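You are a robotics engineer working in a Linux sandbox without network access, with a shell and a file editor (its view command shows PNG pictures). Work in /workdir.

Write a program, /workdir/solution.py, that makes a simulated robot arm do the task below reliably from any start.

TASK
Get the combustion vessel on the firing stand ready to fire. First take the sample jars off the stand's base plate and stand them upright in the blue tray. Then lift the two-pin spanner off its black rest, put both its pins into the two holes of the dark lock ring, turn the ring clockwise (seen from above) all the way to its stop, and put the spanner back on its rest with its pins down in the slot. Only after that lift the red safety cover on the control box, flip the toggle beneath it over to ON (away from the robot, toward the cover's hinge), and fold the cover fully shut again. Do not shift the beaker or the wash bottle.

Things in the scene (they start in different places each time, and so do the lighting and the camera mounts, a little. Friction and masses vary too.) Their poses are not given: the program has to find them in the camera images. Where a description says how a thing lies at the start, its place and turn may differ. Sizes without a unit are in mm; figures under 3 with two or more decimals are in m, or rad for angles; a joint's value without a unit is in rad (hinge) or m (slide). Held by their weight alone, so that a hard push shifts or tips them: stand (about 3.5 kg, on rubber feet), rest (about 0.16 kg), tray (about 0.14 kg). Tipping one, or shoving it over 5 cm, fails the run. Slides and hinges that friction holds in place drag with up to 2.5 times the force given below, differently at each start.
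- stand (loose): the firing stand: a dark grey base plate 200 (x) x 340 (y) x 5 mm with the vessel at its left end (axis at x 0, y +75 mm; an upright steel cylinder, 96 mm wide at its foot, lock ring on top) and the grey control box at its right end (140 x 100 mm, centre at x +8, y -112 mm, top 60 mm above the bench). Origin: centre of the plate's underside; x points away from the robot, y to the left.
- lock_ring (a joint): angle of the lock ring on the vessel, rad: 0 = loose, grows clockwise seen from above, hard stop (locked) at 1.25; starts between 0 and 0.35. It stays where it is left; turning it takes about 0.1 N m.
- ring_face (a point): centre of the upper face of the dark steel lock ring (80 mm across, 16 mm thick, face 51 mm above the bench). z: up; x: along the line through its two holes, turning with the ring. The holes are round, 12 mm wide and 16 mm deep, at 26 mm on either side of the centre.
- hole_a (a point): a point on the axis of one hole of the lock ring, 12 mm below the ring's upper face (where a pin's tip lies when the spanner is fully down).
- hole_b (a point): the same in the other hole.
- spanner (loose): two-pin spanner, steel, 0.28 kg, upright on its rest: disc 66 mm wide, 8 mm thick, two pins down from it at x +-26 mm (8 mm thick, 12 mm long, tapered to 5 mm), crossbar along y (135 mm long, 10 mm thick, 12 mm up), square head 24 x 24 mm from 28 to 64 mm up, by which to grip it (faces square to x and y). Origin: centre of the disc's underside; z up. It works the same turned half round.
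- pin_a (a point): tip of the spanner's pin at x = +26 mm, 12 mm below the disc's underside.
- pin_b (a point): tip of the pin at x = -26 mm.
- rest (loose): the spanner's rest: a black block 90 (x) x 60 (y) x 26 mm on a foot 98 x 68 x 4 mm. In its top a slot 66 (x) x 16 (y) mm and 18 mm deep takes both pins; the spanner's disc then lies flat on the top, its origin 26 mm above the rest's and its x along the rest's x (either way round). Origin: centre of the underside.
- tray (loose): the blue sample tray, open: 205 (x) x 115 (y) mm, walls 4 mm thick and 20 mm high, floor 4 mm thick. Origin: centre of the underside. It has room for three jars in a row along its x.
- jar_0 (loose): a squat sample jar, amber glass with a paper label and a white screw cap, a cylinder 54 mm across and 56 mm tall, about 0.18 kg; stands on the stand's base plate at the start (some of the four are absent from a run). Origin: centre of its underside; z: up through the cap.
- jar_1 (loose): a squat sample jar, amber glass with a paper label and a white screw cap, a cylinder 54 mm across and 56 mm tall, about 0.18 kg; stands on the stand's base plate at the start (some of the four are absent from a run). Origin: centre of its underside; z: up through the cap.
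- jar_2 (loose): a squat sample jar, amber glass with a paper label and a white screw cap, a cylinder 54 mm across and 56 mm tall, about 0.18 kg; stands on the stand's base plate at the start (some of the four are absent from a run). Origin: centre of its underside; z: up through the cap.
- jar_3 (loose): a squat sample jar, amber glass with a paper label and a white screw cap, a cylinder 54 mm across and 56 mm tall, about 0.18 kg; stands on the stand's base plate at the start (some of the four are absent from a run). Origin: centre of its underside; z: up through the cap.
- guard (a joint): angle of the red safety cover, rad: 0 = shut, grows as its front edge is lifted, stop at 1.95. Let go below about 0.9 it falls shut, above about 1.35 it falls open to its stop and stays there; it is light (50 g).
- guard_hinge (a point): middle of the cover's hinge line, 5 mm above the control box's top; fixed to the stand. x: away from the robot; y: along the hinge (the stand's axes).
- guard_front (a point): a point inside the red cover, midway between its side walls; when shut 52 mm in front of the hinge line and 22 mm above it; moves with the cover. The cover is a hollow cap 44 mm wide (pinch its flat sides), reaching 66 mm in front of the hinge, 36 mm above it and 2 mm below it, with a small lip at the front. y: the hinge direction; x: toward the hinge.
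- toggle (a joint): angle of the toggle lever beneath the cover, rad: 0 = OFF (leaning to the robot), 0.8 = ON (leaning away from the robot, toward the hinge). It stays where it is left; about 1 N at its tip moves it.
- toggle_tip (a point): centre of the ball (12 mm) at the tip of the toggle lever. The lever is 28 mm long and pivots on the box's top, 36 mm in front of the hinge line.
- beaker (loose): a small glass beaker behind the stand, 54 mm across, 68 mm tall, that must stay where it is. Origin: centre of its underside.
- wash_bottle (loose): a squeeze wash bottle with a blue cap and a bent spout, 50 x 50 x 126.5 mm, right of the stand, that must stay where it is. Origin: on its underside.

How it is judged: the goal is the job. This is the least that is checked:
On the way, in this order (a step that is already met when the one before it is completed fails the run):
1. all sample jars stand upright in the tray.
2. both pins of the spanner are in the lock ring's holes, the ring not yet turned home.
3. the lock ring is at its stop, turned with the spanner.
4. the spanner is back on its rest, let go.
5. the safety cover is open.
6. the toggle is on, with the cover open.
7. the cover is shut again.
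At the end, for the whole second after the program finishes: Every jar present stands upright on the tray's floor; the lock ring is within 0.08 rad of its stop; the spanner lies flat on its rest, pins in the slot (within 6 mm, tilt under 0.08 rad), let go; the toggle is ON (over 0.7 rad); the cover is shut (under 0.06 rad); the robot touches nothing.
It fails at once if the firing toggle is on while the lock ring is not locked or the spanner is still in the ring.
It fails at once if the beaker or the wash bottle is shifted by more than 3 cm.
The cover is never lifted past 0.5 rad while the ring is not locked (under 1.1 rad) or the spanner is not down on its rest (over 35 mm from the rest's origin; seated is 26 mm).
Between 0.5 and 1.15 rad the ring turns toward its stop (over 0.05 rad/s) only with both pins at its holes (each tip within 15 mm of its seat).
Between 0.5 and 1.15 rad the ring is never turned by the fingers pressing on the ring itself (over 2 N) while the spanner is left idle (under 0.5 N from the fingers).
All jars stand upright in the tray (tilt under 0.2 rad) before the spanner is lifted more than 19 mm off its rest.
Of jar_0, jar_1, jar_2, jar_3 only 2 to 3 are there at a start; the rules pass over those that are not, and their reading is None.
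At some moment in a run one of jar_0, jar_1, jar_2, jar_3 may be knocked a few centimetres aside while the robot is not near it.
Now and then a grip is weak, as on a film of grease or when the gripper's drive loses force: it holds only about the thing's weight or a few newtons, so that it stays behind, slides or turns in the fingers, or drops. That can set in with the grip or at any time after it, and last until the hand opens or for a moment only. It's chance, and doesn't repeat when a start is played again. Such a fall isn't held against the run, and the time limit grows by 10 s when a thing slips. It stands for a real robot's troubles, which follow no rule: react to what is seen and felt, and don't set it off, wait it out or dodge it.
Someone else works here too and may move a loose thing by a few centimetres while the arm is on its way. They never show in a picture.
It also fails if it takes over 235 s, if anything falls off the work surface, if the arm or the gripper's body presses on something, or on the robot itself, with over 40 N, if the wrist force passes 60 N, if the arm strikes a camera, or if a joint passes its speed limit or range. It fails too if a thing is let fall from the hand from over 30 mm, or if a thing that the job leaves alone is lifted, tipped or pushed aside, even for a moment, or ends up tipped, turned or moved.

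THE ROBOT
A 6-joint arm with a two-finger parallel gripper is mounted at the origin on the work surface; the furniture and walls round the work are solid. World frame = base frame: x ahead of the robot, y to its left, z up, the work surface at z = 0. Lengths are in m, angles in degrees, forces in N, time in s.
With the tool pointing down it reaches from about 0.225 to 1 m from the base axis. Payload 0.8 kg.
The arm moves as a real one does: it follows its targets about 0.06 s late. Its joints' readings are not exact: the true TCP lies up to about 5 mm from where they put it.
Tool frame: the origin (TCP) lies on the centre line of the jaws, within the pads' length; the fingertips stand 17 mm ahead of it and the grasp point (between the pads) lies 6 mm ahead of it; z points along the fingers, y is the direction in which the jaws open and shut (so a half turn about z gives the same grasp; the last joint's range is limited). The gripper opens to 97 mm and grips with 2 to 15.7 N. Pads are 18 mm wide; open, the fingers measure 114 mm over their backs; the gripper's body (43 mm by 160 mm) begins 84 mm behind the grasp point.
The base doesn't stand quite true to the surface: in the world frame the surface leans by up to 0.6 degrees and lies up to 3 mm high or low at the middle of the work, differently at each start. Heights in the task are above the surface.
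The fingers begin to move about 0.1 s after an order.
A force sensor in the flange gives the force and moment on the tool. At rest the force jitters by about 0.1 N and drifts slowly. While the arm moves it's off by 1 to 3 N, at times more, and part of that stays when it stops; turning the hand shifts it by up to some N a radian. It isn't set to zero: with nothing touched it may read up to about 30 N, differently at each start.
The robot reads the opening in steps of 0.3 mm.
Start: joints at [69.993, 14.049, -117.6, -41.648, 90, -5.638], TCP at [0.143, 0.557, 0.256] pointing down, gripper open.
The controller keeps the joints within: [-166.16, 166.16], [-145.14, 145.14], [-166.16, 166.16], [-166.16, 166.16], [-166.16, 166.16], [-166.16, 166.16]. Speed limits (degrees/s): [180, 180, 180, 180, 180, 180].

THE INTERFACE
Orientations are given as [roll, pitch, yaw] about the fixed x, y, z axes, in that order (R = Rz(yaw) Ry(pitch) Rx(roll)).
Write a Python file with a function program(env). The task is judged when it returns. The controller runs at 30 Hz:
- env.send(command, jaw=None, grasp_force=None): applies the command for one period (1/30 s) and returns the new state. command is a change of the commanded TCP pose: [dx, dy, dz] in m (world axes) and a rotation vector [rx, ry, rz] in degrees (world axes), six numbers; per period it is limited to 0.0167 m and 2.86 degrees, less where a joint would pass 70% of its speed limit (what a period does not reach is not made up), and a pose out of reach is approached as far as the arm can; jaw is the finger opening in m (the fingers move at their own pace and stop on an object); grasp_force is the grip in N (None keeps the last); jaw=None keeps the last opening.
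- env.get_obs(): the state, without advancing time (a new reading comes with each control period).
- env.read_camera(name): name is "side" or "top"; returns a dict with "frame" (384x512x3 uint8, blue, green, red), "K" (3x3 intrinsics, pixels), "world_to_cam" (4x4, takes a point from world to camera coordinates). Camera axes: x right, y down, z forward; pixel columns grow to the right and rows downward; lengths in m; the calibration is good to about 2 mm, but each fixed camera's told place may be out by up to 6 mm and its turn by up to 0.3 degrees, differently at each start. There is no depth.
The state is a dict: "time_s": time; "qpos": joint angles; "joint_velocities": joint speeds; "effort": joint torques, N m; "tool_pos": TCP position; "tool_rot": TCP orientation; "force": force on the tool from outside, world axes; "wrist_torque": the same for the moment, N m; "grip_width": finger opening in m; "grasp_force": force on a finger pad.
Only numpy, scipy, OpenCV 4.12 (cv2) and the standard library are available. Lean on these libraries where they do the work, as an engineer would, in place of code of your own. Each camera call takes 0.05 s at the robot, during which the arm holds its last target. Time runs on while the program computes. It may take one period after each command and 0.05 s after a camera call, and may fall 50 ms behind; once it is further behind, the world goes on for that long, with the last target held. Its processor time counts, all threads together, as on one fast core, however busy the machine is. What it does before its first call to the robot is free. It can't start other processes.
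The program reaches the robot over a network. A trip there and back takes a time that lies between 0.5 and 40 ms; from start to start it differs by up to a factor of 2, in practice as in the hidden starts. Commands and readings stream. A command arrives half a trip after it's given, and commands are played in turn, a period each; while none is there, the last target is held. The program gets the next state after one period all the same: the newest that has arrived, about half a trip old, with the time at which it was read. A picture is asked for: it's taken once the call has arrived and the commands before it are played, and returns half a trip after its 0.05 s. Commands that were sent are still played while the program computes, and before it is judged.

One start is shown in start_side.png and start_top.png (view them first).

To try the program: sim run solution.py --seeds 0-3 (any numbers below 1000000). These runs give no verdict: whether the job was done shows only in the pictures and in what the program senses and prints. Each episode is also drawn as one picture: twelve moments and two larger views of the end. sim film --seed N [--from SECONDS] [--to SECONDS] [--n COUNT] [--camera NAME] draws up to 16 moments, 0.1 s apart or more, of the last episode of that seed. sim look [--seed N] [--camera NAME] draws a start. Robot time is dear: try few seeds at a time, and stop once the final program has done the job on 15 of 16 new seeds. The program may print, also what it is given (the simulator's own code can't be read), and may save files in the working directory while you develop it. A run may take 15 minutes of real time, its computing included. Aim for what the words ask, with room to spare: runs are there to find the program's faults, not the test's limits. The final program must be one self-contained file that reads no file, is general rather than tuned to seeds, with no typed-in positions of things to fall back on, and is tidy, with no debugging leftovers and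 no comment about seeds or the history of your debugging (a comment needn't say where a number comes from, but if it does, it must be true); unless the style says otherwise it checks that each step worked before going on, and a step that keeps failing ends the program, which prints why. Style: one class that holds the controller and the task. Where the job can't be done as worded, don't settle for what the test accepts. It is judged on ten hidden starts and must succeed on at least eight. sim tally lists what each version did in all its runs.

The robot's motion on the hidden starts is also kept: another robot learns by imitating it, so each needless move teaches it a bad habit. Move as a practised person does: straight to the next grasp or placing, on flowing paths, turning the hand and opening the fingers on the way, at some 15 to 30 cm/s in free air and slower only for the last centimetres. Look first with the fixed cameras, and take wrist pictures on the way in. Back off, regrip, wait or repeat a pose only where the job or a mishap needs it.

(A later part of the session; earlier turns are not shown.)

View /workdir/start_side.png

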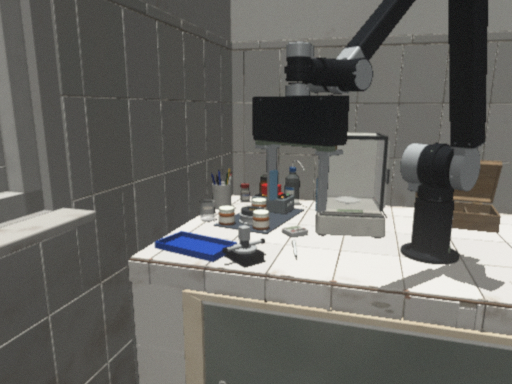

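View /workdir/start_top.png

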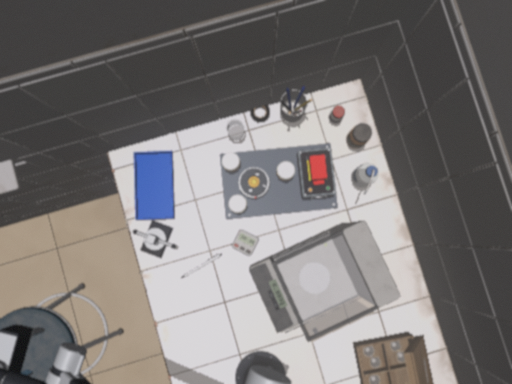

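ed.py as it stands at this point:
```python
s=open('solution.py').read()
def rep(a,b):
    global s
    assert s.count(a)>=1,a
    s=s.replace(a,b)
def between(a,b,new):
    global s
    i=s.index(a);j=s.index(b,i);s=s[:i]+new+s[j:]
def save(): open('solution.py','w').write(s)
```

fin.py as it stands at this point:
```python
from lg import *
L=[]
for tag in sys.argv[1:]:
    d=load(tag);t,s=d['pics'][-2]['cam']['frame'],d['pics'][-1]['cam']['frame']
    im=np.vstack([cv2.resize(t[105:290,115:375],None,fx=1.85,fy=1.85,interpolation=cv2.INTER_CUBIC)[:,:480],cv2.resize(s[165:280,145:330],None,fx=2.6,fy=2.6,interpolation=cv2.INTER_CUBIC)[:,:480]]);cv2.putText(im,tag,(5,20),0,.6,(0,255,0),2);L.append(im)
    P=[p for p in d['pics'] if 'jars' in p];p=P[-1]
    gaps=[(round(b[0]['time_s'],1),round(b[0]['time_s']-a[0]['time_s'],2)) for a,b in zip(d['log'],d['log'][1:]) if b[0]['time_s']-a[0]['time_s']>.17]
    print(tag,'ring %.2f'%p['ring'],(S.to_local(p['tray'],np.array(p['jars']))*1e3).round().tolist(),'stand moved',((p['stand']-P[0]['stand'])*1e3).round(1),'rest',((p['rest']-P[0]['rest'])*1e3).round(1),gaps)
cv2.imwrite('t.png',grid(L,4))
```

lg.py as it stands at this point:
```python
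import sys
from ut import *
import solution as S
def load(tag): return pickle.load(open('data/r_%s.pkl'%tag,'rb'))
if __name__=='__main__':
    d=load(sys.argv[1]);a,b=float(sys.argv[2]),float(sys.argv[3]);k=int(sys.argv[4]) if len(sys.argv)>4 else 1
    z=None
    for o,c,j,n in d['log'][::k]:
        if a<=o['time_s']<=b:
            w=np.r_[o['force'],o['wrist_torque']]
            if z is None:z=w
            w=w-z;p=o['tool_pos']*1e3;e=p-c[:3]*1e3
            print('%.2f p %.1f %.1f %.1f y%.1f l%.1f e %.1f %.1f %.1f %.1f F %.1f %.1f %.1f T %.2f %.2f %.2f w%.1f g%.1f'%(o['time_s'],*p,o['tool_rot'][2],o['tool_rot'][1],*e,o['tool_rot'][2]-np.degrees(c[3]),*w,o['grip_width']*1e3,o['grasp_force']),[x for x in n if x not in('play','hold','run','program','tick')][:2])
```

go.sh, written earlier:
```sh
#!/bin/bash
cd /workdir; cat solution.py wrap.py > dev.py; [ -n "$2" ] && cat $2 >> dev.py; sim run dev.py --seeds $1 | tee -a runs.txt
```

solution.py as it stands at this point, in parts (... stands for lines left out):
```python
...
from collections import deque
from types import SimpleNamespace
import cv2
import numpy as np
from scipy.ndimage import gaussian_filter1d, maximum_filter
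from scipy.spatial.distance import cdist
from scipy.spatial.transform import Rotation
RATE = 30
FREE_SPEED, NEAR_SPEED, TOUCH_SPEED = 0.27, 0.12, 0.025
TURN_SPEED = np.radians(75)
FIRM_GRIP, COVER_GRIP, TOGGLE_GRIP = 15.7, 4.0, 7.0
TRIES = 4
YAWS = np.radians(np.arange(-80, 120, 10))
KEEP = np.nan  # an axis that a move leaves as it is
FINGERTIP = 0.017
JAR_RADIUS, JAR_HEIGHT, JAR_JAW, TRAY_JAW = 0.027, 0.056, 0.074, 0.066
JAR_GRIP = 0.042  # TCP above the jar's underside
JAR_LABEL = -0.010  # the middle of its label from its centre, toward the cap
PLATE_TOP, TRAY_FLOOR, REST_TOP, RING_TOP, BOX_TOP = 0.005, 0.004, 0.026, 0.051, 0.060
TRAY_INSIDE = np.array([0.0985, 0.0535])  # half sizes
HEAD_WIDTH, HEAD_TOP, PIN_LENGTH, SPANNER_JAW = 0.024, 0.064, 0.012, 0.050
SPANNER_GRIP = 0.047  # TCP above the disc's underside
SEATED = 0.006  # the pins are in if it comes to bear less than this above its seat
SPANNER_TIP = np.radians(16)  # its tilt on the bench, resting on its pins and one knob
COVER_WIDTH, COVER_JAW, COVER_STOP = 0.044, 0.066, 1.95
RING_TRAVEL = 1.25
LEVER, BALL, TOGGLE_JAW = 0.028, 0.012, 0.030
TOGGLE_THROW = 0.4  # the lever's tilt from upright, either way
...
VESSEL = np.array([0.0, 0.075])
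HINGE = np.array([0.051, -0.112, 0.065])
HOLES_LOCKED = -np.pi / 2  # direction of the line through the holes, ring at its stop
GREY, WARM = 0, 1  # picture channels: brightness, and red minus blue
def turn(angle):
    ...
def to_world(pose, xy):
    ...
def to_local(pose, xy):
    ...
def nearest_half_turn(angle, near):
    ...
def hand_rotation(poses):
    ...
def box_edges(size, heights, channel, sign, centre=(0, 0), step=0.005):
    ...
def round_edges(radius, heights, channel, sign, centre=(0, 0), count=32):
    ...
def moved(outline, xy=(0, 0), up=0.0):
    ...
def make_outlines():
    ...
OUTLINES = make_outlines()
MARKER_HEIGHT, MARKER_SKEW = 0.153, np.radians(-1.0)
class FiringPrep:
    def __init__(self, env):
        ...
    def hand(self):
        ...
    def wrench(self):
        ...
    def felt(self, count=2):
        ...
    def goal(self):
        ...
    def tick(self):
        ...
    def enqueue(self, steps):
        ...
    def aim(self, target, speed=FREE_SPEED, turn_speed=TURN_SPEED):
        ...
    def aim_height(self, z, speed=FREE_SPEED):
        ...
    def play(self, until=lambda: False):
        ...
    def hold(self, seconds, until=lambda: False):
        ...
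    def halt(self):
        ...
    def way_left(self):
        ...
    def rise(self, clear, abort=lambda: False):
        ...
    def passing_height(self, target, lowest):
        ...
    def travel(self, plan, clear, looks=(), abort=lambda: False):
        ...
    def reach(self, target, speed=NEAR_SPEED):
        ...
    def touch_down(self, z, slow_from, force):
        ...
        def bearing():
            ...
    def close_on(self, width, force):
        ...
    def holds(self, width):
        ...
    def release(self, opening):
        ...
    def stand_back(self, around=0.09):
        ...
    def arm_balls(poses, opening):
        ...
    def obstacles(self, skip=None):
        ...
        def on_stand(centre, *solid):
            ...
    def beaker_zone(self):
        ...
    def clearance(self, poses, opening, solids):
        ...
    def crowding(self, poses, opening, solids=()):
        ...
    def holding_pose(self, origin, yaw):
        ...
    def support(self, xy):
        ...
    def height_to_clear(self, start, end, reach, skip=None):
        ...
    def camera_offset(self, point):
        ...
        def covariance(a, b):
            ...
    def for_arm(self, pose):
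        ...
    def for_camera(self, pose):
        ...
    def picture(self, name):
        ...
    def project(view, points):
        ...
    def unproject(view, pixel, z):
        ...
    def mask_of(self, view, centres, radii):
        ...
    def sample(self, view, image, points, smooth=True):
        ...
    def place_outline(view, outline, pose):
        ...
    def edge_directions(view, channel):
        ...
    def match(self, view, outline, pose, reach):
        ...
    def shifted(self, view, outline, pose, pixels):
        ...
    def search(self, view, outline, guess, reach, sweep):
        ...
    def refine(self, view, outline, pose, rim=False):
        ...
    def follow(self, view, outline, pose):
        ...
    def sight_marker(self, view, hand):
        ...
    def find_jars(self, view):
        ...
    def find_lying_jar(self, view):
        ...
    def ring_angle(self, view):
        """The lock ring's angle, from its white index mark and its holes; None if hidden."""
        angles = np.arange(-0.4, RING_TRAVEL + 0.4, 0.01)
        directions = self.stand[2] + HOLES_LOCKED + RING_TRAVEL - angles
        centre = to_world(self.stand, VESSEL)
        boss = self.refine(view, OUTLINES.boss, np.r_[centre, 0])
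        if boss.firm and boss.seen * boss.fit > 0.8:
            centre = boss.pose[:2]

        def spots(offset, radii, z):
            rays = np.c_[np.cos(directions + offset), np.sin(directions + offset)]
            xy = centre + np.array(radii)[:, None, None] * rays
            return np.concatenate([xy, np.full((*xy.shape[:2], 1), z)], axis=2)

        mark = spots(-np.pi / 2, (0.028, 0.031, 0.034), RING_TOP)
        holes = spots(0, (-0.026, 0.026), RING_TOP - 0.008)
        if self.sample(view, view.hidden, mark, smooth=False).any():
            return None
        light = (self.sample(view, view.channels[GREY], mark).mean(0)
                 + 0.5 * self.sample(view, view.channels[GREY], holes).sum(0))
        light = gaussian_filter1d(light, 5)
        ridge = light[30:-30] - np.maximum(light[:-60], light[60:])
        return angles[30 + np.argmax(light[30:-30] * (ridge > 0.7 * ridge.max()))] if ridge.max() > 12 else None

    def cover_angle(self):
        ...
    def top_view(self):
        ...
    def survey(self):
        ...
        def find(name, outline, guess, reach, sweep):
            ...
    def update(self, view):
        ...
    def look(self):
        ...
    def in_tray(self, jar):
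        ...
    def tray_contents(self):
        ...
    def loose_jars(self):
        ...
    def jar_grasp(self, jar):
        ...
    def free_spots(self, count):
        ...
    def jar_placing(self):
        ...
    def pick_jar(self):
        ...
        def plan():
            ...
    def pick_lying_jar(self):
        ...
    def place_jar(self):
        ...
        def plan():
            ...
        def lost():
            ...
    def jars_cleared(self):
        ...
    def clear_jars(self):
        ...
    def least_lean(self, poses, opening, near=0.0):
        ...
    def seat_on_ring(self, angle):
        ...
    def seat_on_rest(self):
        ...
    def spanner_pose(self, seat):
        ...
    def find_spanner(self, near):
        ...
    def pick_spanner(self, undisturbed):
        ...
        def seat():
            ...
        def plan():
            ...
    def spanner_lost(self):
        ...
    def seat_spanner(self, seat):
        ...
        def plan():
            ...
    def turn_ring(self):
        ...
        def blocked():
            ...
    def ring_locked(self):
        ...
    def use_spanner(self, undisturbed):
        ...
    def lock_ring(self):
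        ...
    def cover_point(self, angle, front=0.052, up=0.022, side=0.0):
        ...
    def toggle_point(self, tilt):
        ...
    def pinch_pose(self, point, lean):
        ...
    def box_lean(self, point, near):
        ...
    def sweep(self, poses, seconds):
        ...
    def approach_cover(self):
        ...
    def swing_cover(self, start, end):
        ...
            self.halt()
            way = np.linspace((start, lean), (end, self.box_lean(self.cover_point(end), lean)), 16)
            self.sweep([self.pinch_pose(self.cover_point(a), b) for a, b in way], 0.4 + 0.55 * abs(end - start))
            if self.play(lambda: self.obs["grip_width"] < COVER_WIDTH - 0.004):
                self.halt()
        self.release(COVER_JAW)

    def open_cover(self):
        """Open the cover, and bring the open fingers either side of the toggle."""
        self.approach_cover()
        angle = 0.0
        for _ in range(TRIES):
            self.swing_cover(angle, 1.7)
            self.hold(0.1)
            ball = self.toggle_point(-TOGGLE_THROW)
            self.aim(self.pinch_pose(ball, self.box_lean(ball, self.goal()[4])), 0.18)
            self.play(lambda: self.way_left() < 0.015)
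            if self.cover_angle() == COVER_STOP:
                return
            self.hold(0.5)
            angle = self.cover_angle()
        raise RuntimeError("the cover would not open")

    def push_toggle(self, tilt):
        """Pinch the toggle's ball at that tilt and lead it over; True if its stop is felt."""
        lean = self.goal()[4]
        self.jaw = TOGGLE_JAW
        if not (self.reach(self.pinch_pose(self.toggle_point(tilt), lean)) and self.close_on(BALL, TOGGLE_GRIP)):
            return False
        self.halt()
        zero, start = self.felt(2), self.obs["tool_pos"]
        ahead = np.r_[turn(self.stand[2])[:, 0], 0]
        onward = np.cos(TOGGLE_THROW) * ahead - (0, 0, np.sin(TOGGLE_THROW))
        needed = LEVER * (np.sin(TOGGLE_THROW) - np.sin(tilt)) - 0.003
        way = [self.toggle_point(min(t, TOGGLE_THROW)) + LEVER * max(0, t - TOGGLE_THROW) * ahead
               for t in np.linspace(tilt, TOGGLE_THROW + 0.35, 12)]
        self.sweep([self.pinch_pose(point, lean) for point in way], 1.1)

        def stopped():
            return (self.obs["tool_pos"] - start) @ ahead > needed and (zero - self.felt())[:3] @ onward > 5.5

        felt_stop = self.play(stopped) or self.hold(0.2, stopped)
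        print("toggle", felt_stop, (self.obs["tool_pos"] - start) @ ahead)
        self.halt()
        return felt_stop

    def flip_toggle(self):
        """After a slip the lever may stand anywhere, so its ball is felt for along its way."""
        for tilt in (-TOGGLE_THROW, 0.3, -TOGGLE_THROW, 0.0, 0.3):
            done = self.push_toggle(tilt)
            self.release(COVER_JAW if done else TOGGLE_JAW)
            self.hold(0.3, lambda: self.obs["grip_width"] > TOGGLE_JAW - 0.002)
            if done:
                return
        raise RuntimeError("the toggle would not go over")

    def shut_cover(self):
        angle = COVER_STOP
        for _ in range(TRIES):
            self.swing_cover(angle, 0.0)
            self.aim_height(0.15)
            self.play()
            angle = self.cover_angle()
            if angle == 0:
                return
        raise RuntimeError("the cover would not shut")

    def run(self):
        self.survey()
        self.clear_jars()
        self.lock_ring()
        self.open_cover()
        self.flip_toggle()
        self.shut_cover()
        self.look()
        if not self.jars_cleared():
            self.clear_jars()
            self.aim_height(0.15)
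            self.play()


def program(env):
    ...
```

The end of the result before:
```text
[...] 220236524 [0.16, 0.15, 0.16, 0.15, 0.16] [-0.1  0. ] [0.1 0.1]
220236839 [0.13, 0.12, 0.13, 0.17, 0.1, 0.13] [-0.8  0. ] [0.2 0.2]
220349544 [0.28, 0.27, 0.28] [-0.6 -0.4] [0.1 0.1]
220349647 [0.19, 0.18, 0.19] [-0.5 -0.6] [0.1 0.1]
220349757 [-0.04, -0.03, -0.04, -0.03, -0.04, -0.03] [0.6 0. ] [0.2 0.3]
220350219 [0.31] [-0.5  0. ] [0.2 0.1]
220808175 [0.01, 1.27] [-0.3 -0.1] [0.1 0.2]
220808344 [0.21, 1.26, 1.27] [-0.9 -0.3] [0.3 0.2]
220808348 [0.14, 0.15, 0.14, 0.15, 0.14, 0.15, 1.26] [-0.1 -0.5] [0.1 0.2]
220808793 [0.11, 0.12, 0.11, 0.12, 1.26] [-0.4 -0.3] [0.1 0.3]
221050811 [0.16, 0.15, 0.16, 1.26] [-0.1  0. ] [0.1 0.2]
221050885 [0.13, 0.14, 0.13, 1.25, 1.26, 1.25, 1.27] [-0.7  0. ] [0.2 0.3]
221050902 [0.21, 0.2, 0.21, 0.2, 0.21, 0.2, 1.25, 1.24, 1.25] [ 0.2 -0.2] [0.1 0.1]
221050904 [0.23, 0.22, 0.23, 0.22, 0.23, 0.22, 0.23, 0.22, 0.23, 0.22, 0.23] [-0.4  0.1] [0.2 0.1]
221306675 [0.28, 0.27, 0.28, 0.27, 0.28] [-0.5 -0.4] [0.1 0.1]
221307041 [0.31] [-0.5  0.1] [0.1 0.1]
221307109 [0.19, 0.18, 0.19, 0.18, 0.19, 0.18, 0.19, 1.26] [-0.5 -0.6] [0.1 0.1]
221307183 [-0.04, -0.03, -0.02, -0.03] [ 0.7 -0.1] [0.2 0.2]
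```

```bash
cd /workdir && cat > e3.py <<'E'
from ed import *
rep('''        return angles[30 + np.argmax(light[30:-30] * (ridge > 0.7 * ridge.max()))] if ridge.max() > 12 else None
''','''        angle = angles[30 + np.argmax(light[30:-30] * (ridge > 0.7 * ridge.max()))]
        return np.clip(angle, 0, RING_TRAVEL) if ridge.max() > 12 else None
''')
save()
E
python3 e3.py; cat > i_weak.py <<'E'

_st = dict(weak=False, until=0, done=set(), n={})
def _inject(s, jaw, force, names):
    o = s.r.obs; t = o['time_s']
    rng = _st.setdefault('rng', np.random.default_rng(int(abs(o['force'][0]) * 1000)))
    if jaw != 0: _st['weak'] = False
    if t < _st['until']: return _st['w'], force
    if jaw == 0 and 'close_on' not in names:
        for key, name, lo, hi in (('jar', 'place_jar', 2, 50), ('ring', 'turn_ring', 2, 30), ('open', 'open_cover', 5, 30), ('tog', 'push_toggle', 3, 18), ('shut', 'shut_cover', 5, 35)):
            if name in names and key not in _st['done']:
                k = _st['n'].setdefault(key, [rng.integers(lo, hi)]); k[0] -= 1
                if k[0] <= 0:
                    _st['done'].add(key); print('WEAK', key, round(t, 1))
                    if key in ('jar', 'ring'): _st['weak'] = True
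                    else: _st['until'] = t + .5; _st['w'] = o['grip_width'] + .005
    return jaw, 2.0 if _st['weak'] else force
E
./go.sh 30-33 i_weak.py
```

```text
seed 30: ran (74.44 s, 0.4 s of it while the program computed)
  peaks (forces smoothed over 0.04 s; joint_speed as a share of its limit): {'wrist_N': 15.95, 'joint_speed': 0.45}
  printed:
    WEAK jar 4.9
    seat 0.0011145282152922042
    WEAK ring 19.8
    stop True 0.6478499963724322
    stop True -0.17520841366097573
    seat 0.011257947511231214
    seat 0.011240628372604242
    WEAK open 56.9
    WEAK tog 62.7
    toggle False 0.032196045050848277
    toggle False 0.01604373654276858
    toggle True 0.008518746866546857
    WEAK shut 71.2
    log 221611746
seed 31: ran (54.29 s, 0.54 s of it while the program computed)
  peaks (forces smoothed over 0.04 s; joint_speed as a share of its limit): {'wrist_N': 11.78, 'joint_speed': 0.38}; upsets: ['tray was moved 18 mm at 1.7 s', 'jar_3 knocked at 30.7 s']
  printed:
    WEAK jar 4.8
    seat 0.0019271686179221509
    WEAK ring 26.4
    stop True 0.3302382560039361
    stop True -0.08846644708803075
    seat -0.001816526685902764
    WEAK open 40.4
    WEAK tog 46.3
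    toggle False 0.03210967967891147
    toggle True 0.005751308767233042
    WEAK shut 50.7
    log 221611303
seed 32: ran (55.28 s, 0.22 s of it while the program computed)
  peaks (forces smoothed over 0.04 s; joint_speed as a share of its limit): {'wrist_N': 16.16, 'joint_speed': 0.43}; upsets: ['jar_2 knocked at 20.0 s']
  printed:
    WEAK jar 4.3
    seat 0.00017080156750534647
    WEAK ring 24.1
    stop True 0.7099342614043191
    stop True -0.08880458623224954
    seat -0.0002975556914160127
    WEAK open 38.1
    WEAK tog 43.8
    toggle False 0.03195521412647557
    toggle False 0.006342531165413576
    toggle True 0.00813641026641555
    WEAK shut 52.3
    log 221611656
seed 33: ran (55.33 s, 0.22 s of it while the program computed)
  peaks (forces smoothed over 0.04 s; joint_speed as a share of its limit): {'wrist_N': 31.88, 'joint_speed': 0.44}; upsets: ['tray was moved 18 mm at 1.4 s', 'jar_0 knocked at 49.2 s']
  printed:
    WEAK jar 4.2
    seat 0.0006033234036573049
    WEAK ring 25.4
    stop True 0.47172262501091566
    stop True -0.10264574088572331
    seat -0.0005348300440575215
    WEAK open 39.3
    WEAK tog 44.9
    toggle False 0.03200650598209779
    toggle False 0.01294520137720889
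    toggle True 0.02032921421985799
    WEAK shut 52.0
    log 221613196
seed 30 drawn, picture: /workdir/pics/film_54_30.png
seed 31 drawn, picture: /workdir/pics/film_54_31.png
seed 32 drawn, picture: /workdir/pics/film_54_32.png
seed 33 drawn, picture: /workdir/pics/film_54_33.png
4 run
```

```bash
cd /workdir && python3 fin.py 221611746 221611303 221611656 221613196; cp t.png t2.png; cat a8.py; python3 lg.py 221611746 19.6 57 12
```

View /workdir/t2.png

```text
221611746 ring 1.25 [[32.0, 1.0], [-44.0, 0.0]] stand moved [-0.3 -0.4  0.7] rest [-0.9 10.7 -8.4] []
221611303 ring 1.25 [[17.0, 14.0], [-45.0, -12.0], [66.0, -10.0]] stand moved [-0.2 -0.1 -0.3] rest [ 0.3  0.9 -4.3] []
221611656 ring 1.25 [[64.0, -9.0], [2.0, 10.0], [-70.0, 4.0]] stand moved [ 0.   0.3 -0.4] rest [ 0.5  0.5 -0.9] []
221613196 ring 1.25 [[67.0, -10.0], [-25.0, 24.0], [-65.0, -12.0]] stand moved [ 8.2 -1.1 31. ] rest [ 0.7  0.3 -8.9] []
from lg import *
L=[]
for tag in sys.argv[1:]:
    d=load(tag);P=[p for p in d['pics'] if 'stand' in p and any(n in d['log'][max(p['i']-1,0)][3] for n in('swing_cover','push_toggle'))]
    for p in P[1:2]+P[-1:]:
        s=p['stand'];L.append(cross(rect(p['cam'],np.r_[S.to_world(s,(.014,-.112)),.086],s[2],.06,.06,.00025)))
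cv2.imwrite('t.png',grid(L,4))
19.85 p 562.1 67.1 98.1 y49.9 l0.1 e -1.6 -0.2 -3.3 2.6 F 0.0 0.0 0.0 T 0.00 0.00 0.00 w24.9 g2.1 ['turn_ring', 'use_spanner']
20.25 p 562.2 67.1 98.4 y39.0 l-0.1 e 0.3 0.0 0.4 -2.4 F -2.1 0.9 0.7 T 0.06 0.22 -0.17 w28.4 g2.0 ['turn_ring', 'use_spanner']
20.65 p 561.7 66.9 98.2 y42.1 l0.0 e -0.5 -0.0 -5.4 -0.1 F -0.9 1.0 -0.6 T 0.04 0.12 -0.18 w47.7 g0.0 ['stand_back', 'lock_ring']
21.05 p 557.4 73.0 160.2 y42.1 l-0.2 e 8.2 -8.7 0.2 -0.1 F -0.4 0.1 0.5 T -0.03 0.05 -0.17 w50.2 g0.0 ['stand_back', 'lock_ring']
21.45 p 490.5 149.2 159.6 y42.2 l0.1 e 11.5 -11.8 -0.4 0.0 F 0.3 -0.4 -1.0 T 0.02 0.13 -0.18 w50.2 g0.0 ['stand_back', 'lock_ring']
21.85 p 419.1 230.1 159.7 y42.2 l0.1 e 11.4 -11.6 -0.3 0.0 F -2.2 -0.2 -0.1 T 0.02 0.12 -0.18 w50.2 g0.0 ['stand_back', 'lock_ring']
22.25 p 372.0 283.3 160.1 y42.4 l0.0 e -0.0 1.2 0.1 0.2 F -0.7 0.4 0.2 T 0.05 0.15 -0.17 w50.2 g0.0 ['stand_back', 'lock_ring']
22.76 p 387.5 261.4 160.6 y42.5 l-0.1 e -14.2 12.9 1.6 0.3 F -1.2 -0.2 0.3 T 0.05 0.15 -0.17 w50.2 g0.0 ['travel', 'pick_spanner']
23.16 p 458.3 180.9 160.1 y42.5 l-0.3 e -14.7 13.0 3.3 0.1 F -1.3 1.7 0.0 T 0.02 0.13 -0.15 w50.2 g0.0 ['travel', 'pick_spanner']
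23.62 p 530.3 101.5 157.5 y42.8 l-0.2 e -13.5 13.8 2.9 0.1 F -2.2 1.0 1.4 T 0.02 0.13 -0.16 w50.2 g0.0 ['travel', 'pick_spanner']
24.02 p 564.8 67.8 143.6 y42.7 l-0.4 e 2.7 0.7 11.6 0.0 F -1.6 0.5 0.1 T 0.03 0.12 -0.15 w50.2 g0.0 ['reach', 'pick_spanner']
24.42 p 563.5 67.8 98.8 y42.7 l-0.1 e 1.5 0.6 0.8 0.0 F -1.1 0.9 -0.3 T 0.04 0.17 -0.17 w50.2 g0.0 ['close_on', 'pick_spanner']
24.88 p 562.2 67.8 98.1 y42.7 l-0.0 e 0.1 0.7 -2.8 0.8 F 0.6 0.8 -3.3 T 0.12 -0.11 -0.12 w23.9 g15.6 ['turn_ring', 'use_spanner']
25.27 p 561.9 68.3 99.3 y28.3 l-0.1 e -0.2 1.2 -1.6 2.9 F 2.1 3.2 -3.9 T 0.70 -0.53 -0.17 w23.9 g15.6 ['turn_ring', 'use_spanner']
25.68 p 561.4 68.2 99.0 y10.2 l0.1 e -0.7 1.1 -1.9 2.6 F 1.1 1.4 -2.6 T 0.47 -0.33 -0.39 w23.9 g15.7 ['turn_ring', 'use_spanner']
26.07 p 561.4 68.2 99.0 y0.7 l0.1 e -0.6 1.1 -1.9 1.4 F 0.6 1.0 -2.7 T 0.49 -0.56 -0.50 w23.9 g15.7 ['turn_ring', 'use_spanner']
26.48 p 561.4 68.1 99.1 y-7.2 l0.1 e -0.6 1.0 -1.8 1.5 F 0.8 1.2 -0.3 T 0.32 -0.47 -0.40 w24.9 g15.9 ['turn_ring', 'use_spanner']
26.88 p 560.7 68.0 100.3 y-5.2 l0.1 e -0.7 -0.2 -5.6 -0.1 F 0.9 1.0 -3.3 T 0.58 -0.52 -0.44 w24.6 g15.7 ['seat_spanner', 'use_spanner']
27.27 p 557.4 67.1 136.8 y-5.2 l0.5 e -4.0 -1.9 -11.2 -0.6 F 0.4 0.7 -3.8 T 0.17 -0.38 -0.69 w24.2 g15.5 ['travel', 'seat_spanner']
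27.68 p 560.5 103.2 155.8 y14.9 l-0.4 e -1.6 -10.3 4.7 -4.7 F -1.6 -0.8 -2.9 T 0.17 -0.16 -0.46 w24.2 g15.5 ['travel', 'seat_spanner']
28.07 p 561.4 157.5 156.0 y44.4 l-0.3 e -1.4 -10.4 5.0 -4.6 F -0.4 -0.2 -2.9 T -0.01 0.16 -0.14 w24.2 g15.5 ['travel', 'seat_spanner']
28.54 p 562.5 211.5 155.9 y74.0 l-0.1 e -1.0 -10.7 4.8 -4.6 F -1.3 0.3 -3.3 T -0.31 0.35 0.12 w24.2 g15.5 ['travel', 'seat_spanner']
28.94 p 563.4 265.7 156.0 y103.4 l0.0 e -0.8 -9.9 4.9 -4.2 F -3.6 -0.8 -2.7 T -0.67 0.37 0.25 w24.2 g15.5 ['travel', 'seat_spanner']
29.34 p 567.6 285.9 134.7 y112.9 l-0.0 e 3.3 0.3 12.3 -0.1 F -2.1 0.0 -2.6 T -0.79 0.29 0.22 w24.2 g15.5 ['touch_down', 'seat_spanner']
29.74 p 564.3 285.8 88.4 y113.0 l-0.1 e -0.0 0.1 1.0 -0.0 F -2.4 -0.9 -4.1 T -0.82 0.30 0.22 w24.2 g15.5 ['touch_down', 'seat_spanner']
30.14 p 566.2 286.5 84.2 y113.0 l-0.1 e 0.4 0.1 -3.0 -0.0 F -0.6 -0.7 6.9 T -0.69 -0.22 0.22 w24.2 g15.5 ['seat_spanner', 'use_spanner']
30.61 p 562.5 289.6 89.6 y113.2 l-0.1 e -0.5 0.7 -0.4 0.1 F -2.6 -1.8 -3.6 T -0.86 0.28 0.25 w24.2 g15.5 ['touch_down', 'seat_spanner']
31.01 p 564.5 290.4 86.4 y113.1 l-0.1 e 1.5 1.5 6.1 0.1 F -2.3 0.1 -3.1 T -0.88 0.32 0.22 w24.2 g15.5 ['touch_down', 'seat_spanner']
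31.48 p 563.5 289.9 86.9 y113.0 l-0.1 e -2.1 2.2 -3.2 -0.0 F -2.3 -0.4 -3.3 T -0.82 0.30 0.20 w24.2 g15.5 ['seat_spanner', 'use_spanner']
31.88 p 566.0 284.6 91.1 y113.1 l-0.1 e 0.3 2.1 3.5 0.1 F -3.5 -0.4 -4.0 T -0.79 0.30 0.21 w24.2 g15.5 ['touch_down', 'seat_spanner']
32.27 p 567.8 283.8 84.1 y113.0 l-0.1 e 0.5 0.2 -0.3 -0.0 F -7.3 -2.4 17.2 T -1.01 1.25 0.27 w24.2 g15.6 ['seat_spanner', 'use_spanner']
32.74 p 564.1 282.3 90.1 y112.8 l-0.1 e 3.0 -2.1 -0.1 -0.2 F -2.4 -0.3 -3.2 T -0.81 0.21 0.22 w24.2 g15.5 ['seat_spanner', 'use_spanner']
33.14 p 562.8 284.9 90.7 y113.0 l-0.1 e 1.8 0.5 7.1 -0.0 F -2.5 -1.1 -3.0 T -0.81 0.32 0.23 w24.2 g15.5 ['touch_down', 'seat_spanner']
33.54 p 560.7 284.9 84.8 y113.0 l-0.1 e -2.2 -0.6 -5.3 -0.0 F -1.5 -1.0 -2.2 T -0.74 0.00 0.22 w24.2 g15.5 ['seat_spanner', 'use_spanner']
34.01 p 567.0 287.4 90.6 y113.0 l-0.1 e -0.5 0.2 1.3 -0.0 F -2.8 -1.0 -3.2 T -0.82 0.30 0.22 w24.2 g15.5 ['touch_down', 'seat_spanner']
34.41 p 568.9 288.2 84.2 y113.0 l-0.1 e 1.4 1.0 4.8 -0.0 F -7.6 -2.1 8.4 T -1.01 1.02 0.24 w24.2 g15.5 ['touch_down', 'seat_spanner']
34.88 p 565.8 288.9 91.1 y113.0 l-0.1 e 4.8 1.7 0.9 0.0 F -2.7 -0.2 -2.7 T -0.81 0.27 0.22 w24.2 g15.5 ['seat_spanner', 'use_spanner']
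35.27 p 562.7 288.4 91.7 y113.0 l-0.1 e 1.7 1.2 7.2 0.0 F -3.0 -0.5 -3.3 T -0.81 0.32 0.23 w24.2 g15.5 ['touch_down', 'seat_spanner']
35.67 p 561.3 287.9 84.4 y113.0 l-0.1 e -1.4 -0.4 -5.5 -0.0 F -1.8 -0.1 -0.9 T -0.59 -0.00 0.22 w24.2 g15.5 ['seat_spanner', 'use_spanner']
36.13 p 565.1 287.2 88.9 y113.2 l-0.1 e -2.4 2.6 -1.0 0.2 F -2.8 -1.1 -3.4 T -0.79 0.31 0.23 w24.2 g15.5 ['touch_down', 'seat_spanner']
36.53 p 568.3 285.6 85.9 y113.0 l-0.1 e 0.7 1.0 5.7 0.0 F -3.0 -1.6 -2.8 T -0.80 0.33 0.24 w24.2 g15.5 ['touch_down', 'seat_spanner']
36.99 p 569.4 285.8 90.0 y113.0 l-0.1 e 5.2 2.5 -0.2 -0.0 F -1.9 -0.5 -3.3 T -0.75 0.17 0.23 w24.2 g15.5 ['seat_spanner', 'use_spanner']
37.39 p 564.4 283.9 91.8 y113.0 l-0.1 e 1.4 1.1 5.7 -0.0 F -1.9 -1.0 -3.6 T -0.80 0.32 0.23 w24.2 g15.5 ['touch_down', 'seat_spanner']
37.79 p 564.8 283.9 84.2 y113.0 l-0.1 e 0.2 0.0 -2.9 0.0 F -0.4 -0.2 3.9 T -0.54 -0.09 0.23 w24.2 g15.5 ['seat_spanner', 'use_spanner']
38.25 p 565.9 286.8 89.4 y112.8 l-0.1 e 0.4 -2.4 -0.8 -0.2 F -2.7 -1.2 -3.4 T -0.77 0.28 0.23 w24.2 g15.5 ['seat_spanner', 'use_spanner']
38.65 p 566.6 289.6 88.2 y113.0 l-0.1 e 1.0 0.4 6.3 -0.0 F -2.7 -1.2 -2.5 T -0.88 0.30 0.21 w24.2 g15.5 ['touch_down', 'seat_spanner']
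39.05 p 565.4 289.7 91.7 y113.0 l-0.1 e -1.9 -0.4 -18.3 0.0 F -2.1 0.2 -5.4 T -0.78 0.28 0.21 w24.2 g15.5 ['stand_back', 'use_spanner']
39.45 p 568.9 276.0 162.8 y113.4 l-0.1 e 2.5 20.6 2.8 0.4 F -1.5 -0.3 -2.7 T -0.64 0.26 0.23 w24.2 g15.5 ['stand_back', 'use_spanner']
39.85 p 565.4 170.8 160.3 y113.2 l-0.1 e 1.7 19.1 0.3 0.2 F -2.6 0.1 -4.0 T -0.80 0.31 0.21 w24.2 g15.5 ['stand_back', 'use_spanner']
40.25 p 563.4 101.2 160.5 y113.0 l-0.1 e 1.1 1.3 0.5 0.0 F -2.9 -0.8 -2.7 T -0.85 0.34 0.20 w24.2 g15.5 ['stand_back', 'use_spanner']
40.71 p 558.8 100.7 172.2 y113.1 l-0.2 e -3.5 0.3 -3.5 0.1 F -3.2 -0.6 -3.6 T -0.79 0.39 0.23 w24.2 g15.5 ['travel', 'seat_spanner']
41.11 p 562.8 158.7 172.9 y112.6 l-0.1 e -0.1 -19.2 6.8 -0.3 F -3.9 -1.3 -4.1 T -0.79 0.34 0.25 w24.2 g15.5 ['travel', 'seat_spanner']
41.57 p 564.3 263.0 159.3 y112.5 l-0.1 e 1.1 -14.6 5.7 -0.2 F -3.2 -2.0 -3.5 T -0.72 0.34 0.22 w24.2 g15.5 ['travel', 'seat_spanner']
41.97 p 567.3 291.6 134.3 y112.6 l-0.1 e 4.0 1.3 11.4 -0.0 F -0.6 -0.2 -3.5 T -0.79 0.32 0.22 w24.2 g15.5 ['touch_down', 'seat_spanner']
42.37 p 563.4 290.0 88.3 y112.5 l-0.1 e 0.1 -0.3 0.8 -0.1 F -2.4 -0.4 -4.6 T -0.89 0.32 0.21 w24.2 g15.5 ['touch_down', 'seat_spanner']
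42.77 p 565.3 291.4 84.2 y112.6 l-0.1 e 0.4 0.2 -3.0 -0.0 F -0.4 -0.5 7.3 T -0.68 -0.21 0.22 w24.2 g15.5 ['seat_spanner', 'use_spanner']
43.23 p 561.6 294.2 89.6 y112.6 l-0.1 e -0.3 0.7 -0.3 0.0 F -2.4 -0.8 -3.2 T -0.87 0.29 0.22 w24.2 g15.5 ['touch_down', 'seat_spanner']
43.63 p 563.6 295.0 86.5 y112.6 l-0.1 e 1.6 1.5 6.2 0.0 F -2.3 -0.9 -2.8 T -0.88 0.29 0.23 w24.2 g15.5 ['touch_down', 'seat_spanner']
44.10 p 562.2 294.7 86.7 y112.6 l-0.1 e -2.3 2.2 -3.4 -0.0 F -2.2 -0.6 -4.1 T -0.81 0.30 0.22 w24.2 g15.5 ['seat_spanner', 'use_spanner']
44.50 p 564.8 289.2 91.1 y112.7 l-0.2 e 0.2 2.2 3.4 0.1 F -2.5 0.3 -3.2 T -0.81 0.33 0.18 w24.2 g15.5 ['touch_down', 'seat_spanner']
44.90 p 566.7 288.4 84.1 y112.6 l-0.1 e 0.5 0.2 -0.3 -0.0 F -6.6 -2.6 16.6 T -1.00 1.23 0.26 w24.2 g15.6 ['seat_spanner', 'use_spanner']
45.37 p 563.1 286.9 90.1 y112.4 l-0.1 e 3.1 -2.1 -0.1 -0.2 F -1.9 -0.9 -4.0 T -0.79 0.16 0.22 w24.2 g15.5 ['seat_spanner', 'use_spanner']
45.77 p 561.7 289.5 90.6 y112.6 l-0.1 e 1.7 0.5 7.1 -0.0 F -2.0 -0.4 -3.7 T -0.80 0.31 0.22 w24.2 g15.5 ['touch_down', 'seat_spanner']
46.17 p 559.7 289.3 84.8 y112.6 l-0.1 e -2.1 -0.7 -5.4 -0.0 F -1.0 -0.3 -2.9 T -0.71 -0.14 0.15 w24.2 g15.5 ['seat_spanner', 'use_spanner']
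46.63 p 565.9 291.7 90.4 y112.6 l-0.1 e -0.6 0.0 1.1 -0.0 F -2.4 -1.0 -3.2 T -0.86 0.28 0.22 w24.2 g15.5 ['touch_down', 'seat_spanner']
47.03 p 567.7 292.7 84.2 y112.6 l-0.1 e 1.2 1.1 4.8 -0.0 F -7.2 -3.0 9.1 T -1.04 0.98 0.24 w24.2 g15.6 ['touch_down', 'seat_spanner']
47.50 p 564.9 293.5 91.1 y112.6 l-0.1 e 4.8 1.8 0.9 0.0 F -1.2 -1.1 -3.7 T -0.80 0.27 0.23 w24.2 g15.5 ['seat_spanner', 'use_spanner']
47.90 p 561.7 293.0 91.7 y112.6 l-0.1 e 1.6 1.3 7.3 0.0 F -2.2 -1.0 -2.4 T -0.83 0.33 0.23 w24.2 g15.5 ['touch_down', 'seat_spanner']
48.30 p 560.4 292.4 84.4 y112.6 l-0.1 e -1.4 -0.5 -5.5 -0.0 F -1.6 -0.5 -1.6 T -0.58 0.04 0.22 w24.2 g15.6 ['seat_spanner', 'use_spanner']
48.76 p 564.0 291.5 88.8 y112.8 l-0.1 e -2.5 2.4 -1.1 0.2 F -2.5 -0.4 -3.4 T -0.79 0.32 0.22 w24.2 g15.5 ['touch_down', 'seat_spanner']
49.16 p 567.3 289.9 85.9 y112.6 l-0.1 e 0.8 0.9 5.6 0.0 F -2.6 -0.6 -2.5 T -0.80 0.34 0.22 w24.2 g15.5 ['touch_down', 'seat_spanner']
49.62 p 568.5 290.2 90.0 y112.6 l-0.1 e 5.2 2.4 -0.2 -0.0 F -1.1 -0.7 -3.5 T -0.75 0.17 0.23 w24.2 g15.5 ['seat_spanner', 'use_spanner']
50.02 p 563.5 288.2 91.8 y112.6 l-0.1 e 1.5 1.1 5.7 -0.0 F -2.6 -0.7 -3.8 T -0.81 0.33 0.22 w24.2 g15.5 ['touch_down', 'seat_spanner']
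50.42 p 563.8 288.4 84.2 y112.6 l-0.1 e 0.2 0.0 -2.9 -0.0 F -0.3 0.6 3.3 T -0.55 -0.08 0.21 w24.2 g15.5 ['seat_spanner', 'use_spanner']
50.88 p 565.1 291.3 89.4 y112.4 l-0.1 e 0.4 -2.4 -0.7 -0.2 F -2.3 -1.0 -3.0 T -0.85 0.29 0.22 w24.2 g15.5 ['seat_spanner', 'use_spanner']
51.27 p 565.7 294.1 88.2 y112.6 l-0.1 e 1.0 0.5 6.2 0.0 F -2.2 -0.9 -2.3 T -0.88 0.29 0.22 w24.2 g15.5 ['touch_down', 'seat_spanner']
51.67 p 567.8 296.0 84.1 y112.6 l-0.1 e 0.0 0.4 -1.7 0.0 F -2.5 -0.7 -0.2 T -0.77 0.33 0.22 w41.5 g0.0 ['stand_back', 'lock_ring']
52.08 p 567.7 296.6 148.2 y112.6 l-0.1 e 3.8 -0.5 -7.9 -0.0 F -2.4 -0.8 -0.4 T -0.78 0.30 0.23 w50.2 g0.0 ['stand_back', 'lock_ring']
52.48 p 493.9 325.9 161.3 y112.6 l-0.1 e 17.5 -3.9 1.3 -0.0 F -1.5 -1.1 -0.2 T -0.77 0.34 0.22 w50.2 g0.0 ['stand_back', 'lock_ring']
52.88 p 394.0 363.6 161.5 y112.6 l-0.1 e 17.3 -3.4 1.5 -0.0 F -3.0 -1.1 0.6 T -0.77 0.34 0.23 w50.2 g0.0 ['stand_back', 'lock_ring']
53.27 p 335.7 384.5 161.2 y112.7 l-0.1 e 0.5 1.9 1.2 0.1 F -2.2 -0.7 -0.0 T -0.78 0.34 0.23 w50.2 g0.0 ['stand_back', 'lock_ring']
53.73 p 349.6 351.0 159.7 y105.3 l0.9 e -8.4 17.1 1.0 3.4 F -5.0 0.6 1.6 T -0.67 0.39 0.20 w65.7 g0.0 ['travel', 'approach_cover']
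54.13 p 396.5 253.4 158.0 y83.9 l3.9 e -7.1 16.9 1.8 3.4 F -1.1 -1.2 -0.6 T -0.38 0.37 0.12 w66.1 g0.0 ['travel', 'approach_cover']
54.53 p 437.6 154.8 155.1 y62.5 l7.1 e -11.6 15.7 1.4 3.4 F -1.2 0.1 -0.0 T -0.10 0.25 -0.03 w66.1 g0.0 ['travel', 'approach_cover']
54.93 p 483.9 58.5 154.5 y41.1 l10.0 e -10.9 16.7 3.3 3.3 F -0.6 0.7 0.6 T 0.10 0.02 -0.23 w66.1 g0.0 ['travel', 'approach_cover']
55.39 p 529.8 -38.0 151.5 y19.9 l13.3 e -10.8 17.6 2.9 3.4 F -1.0 1.9 0.0 T 0.20 -0.27 -0.47 w66.1 g0.0 ['travel', 'approach_cover']
55.79 p 569.0 -118.2 149.1 y2.6 l15.6 e -1.9 2.3 5.2 0.4 F 0.6 -0.6 -1.2 T 0.12 -0.53 -0.65 w66.1 g0.0 ['reach', 'swing_cover']
56.19 p 572.0 -120.0 106.7 y2.3 l15.8 e 1.1 0.5 7.9 0.0 F 1.6 -0.2 0.8 T 0.19 -0.52 -0.66 w66.1 g0.0 ['reach', 'swing_cover']
56.66 p 570.7 -119.6 91.9 y2.3 l16.0 e -0.2 0.9 -0.9 0.0 F 0.4 0.9 0.3 T 0.25 -0.45 -0.66 w43.9 g4.0 ['close_on', 'swing_cover']
```

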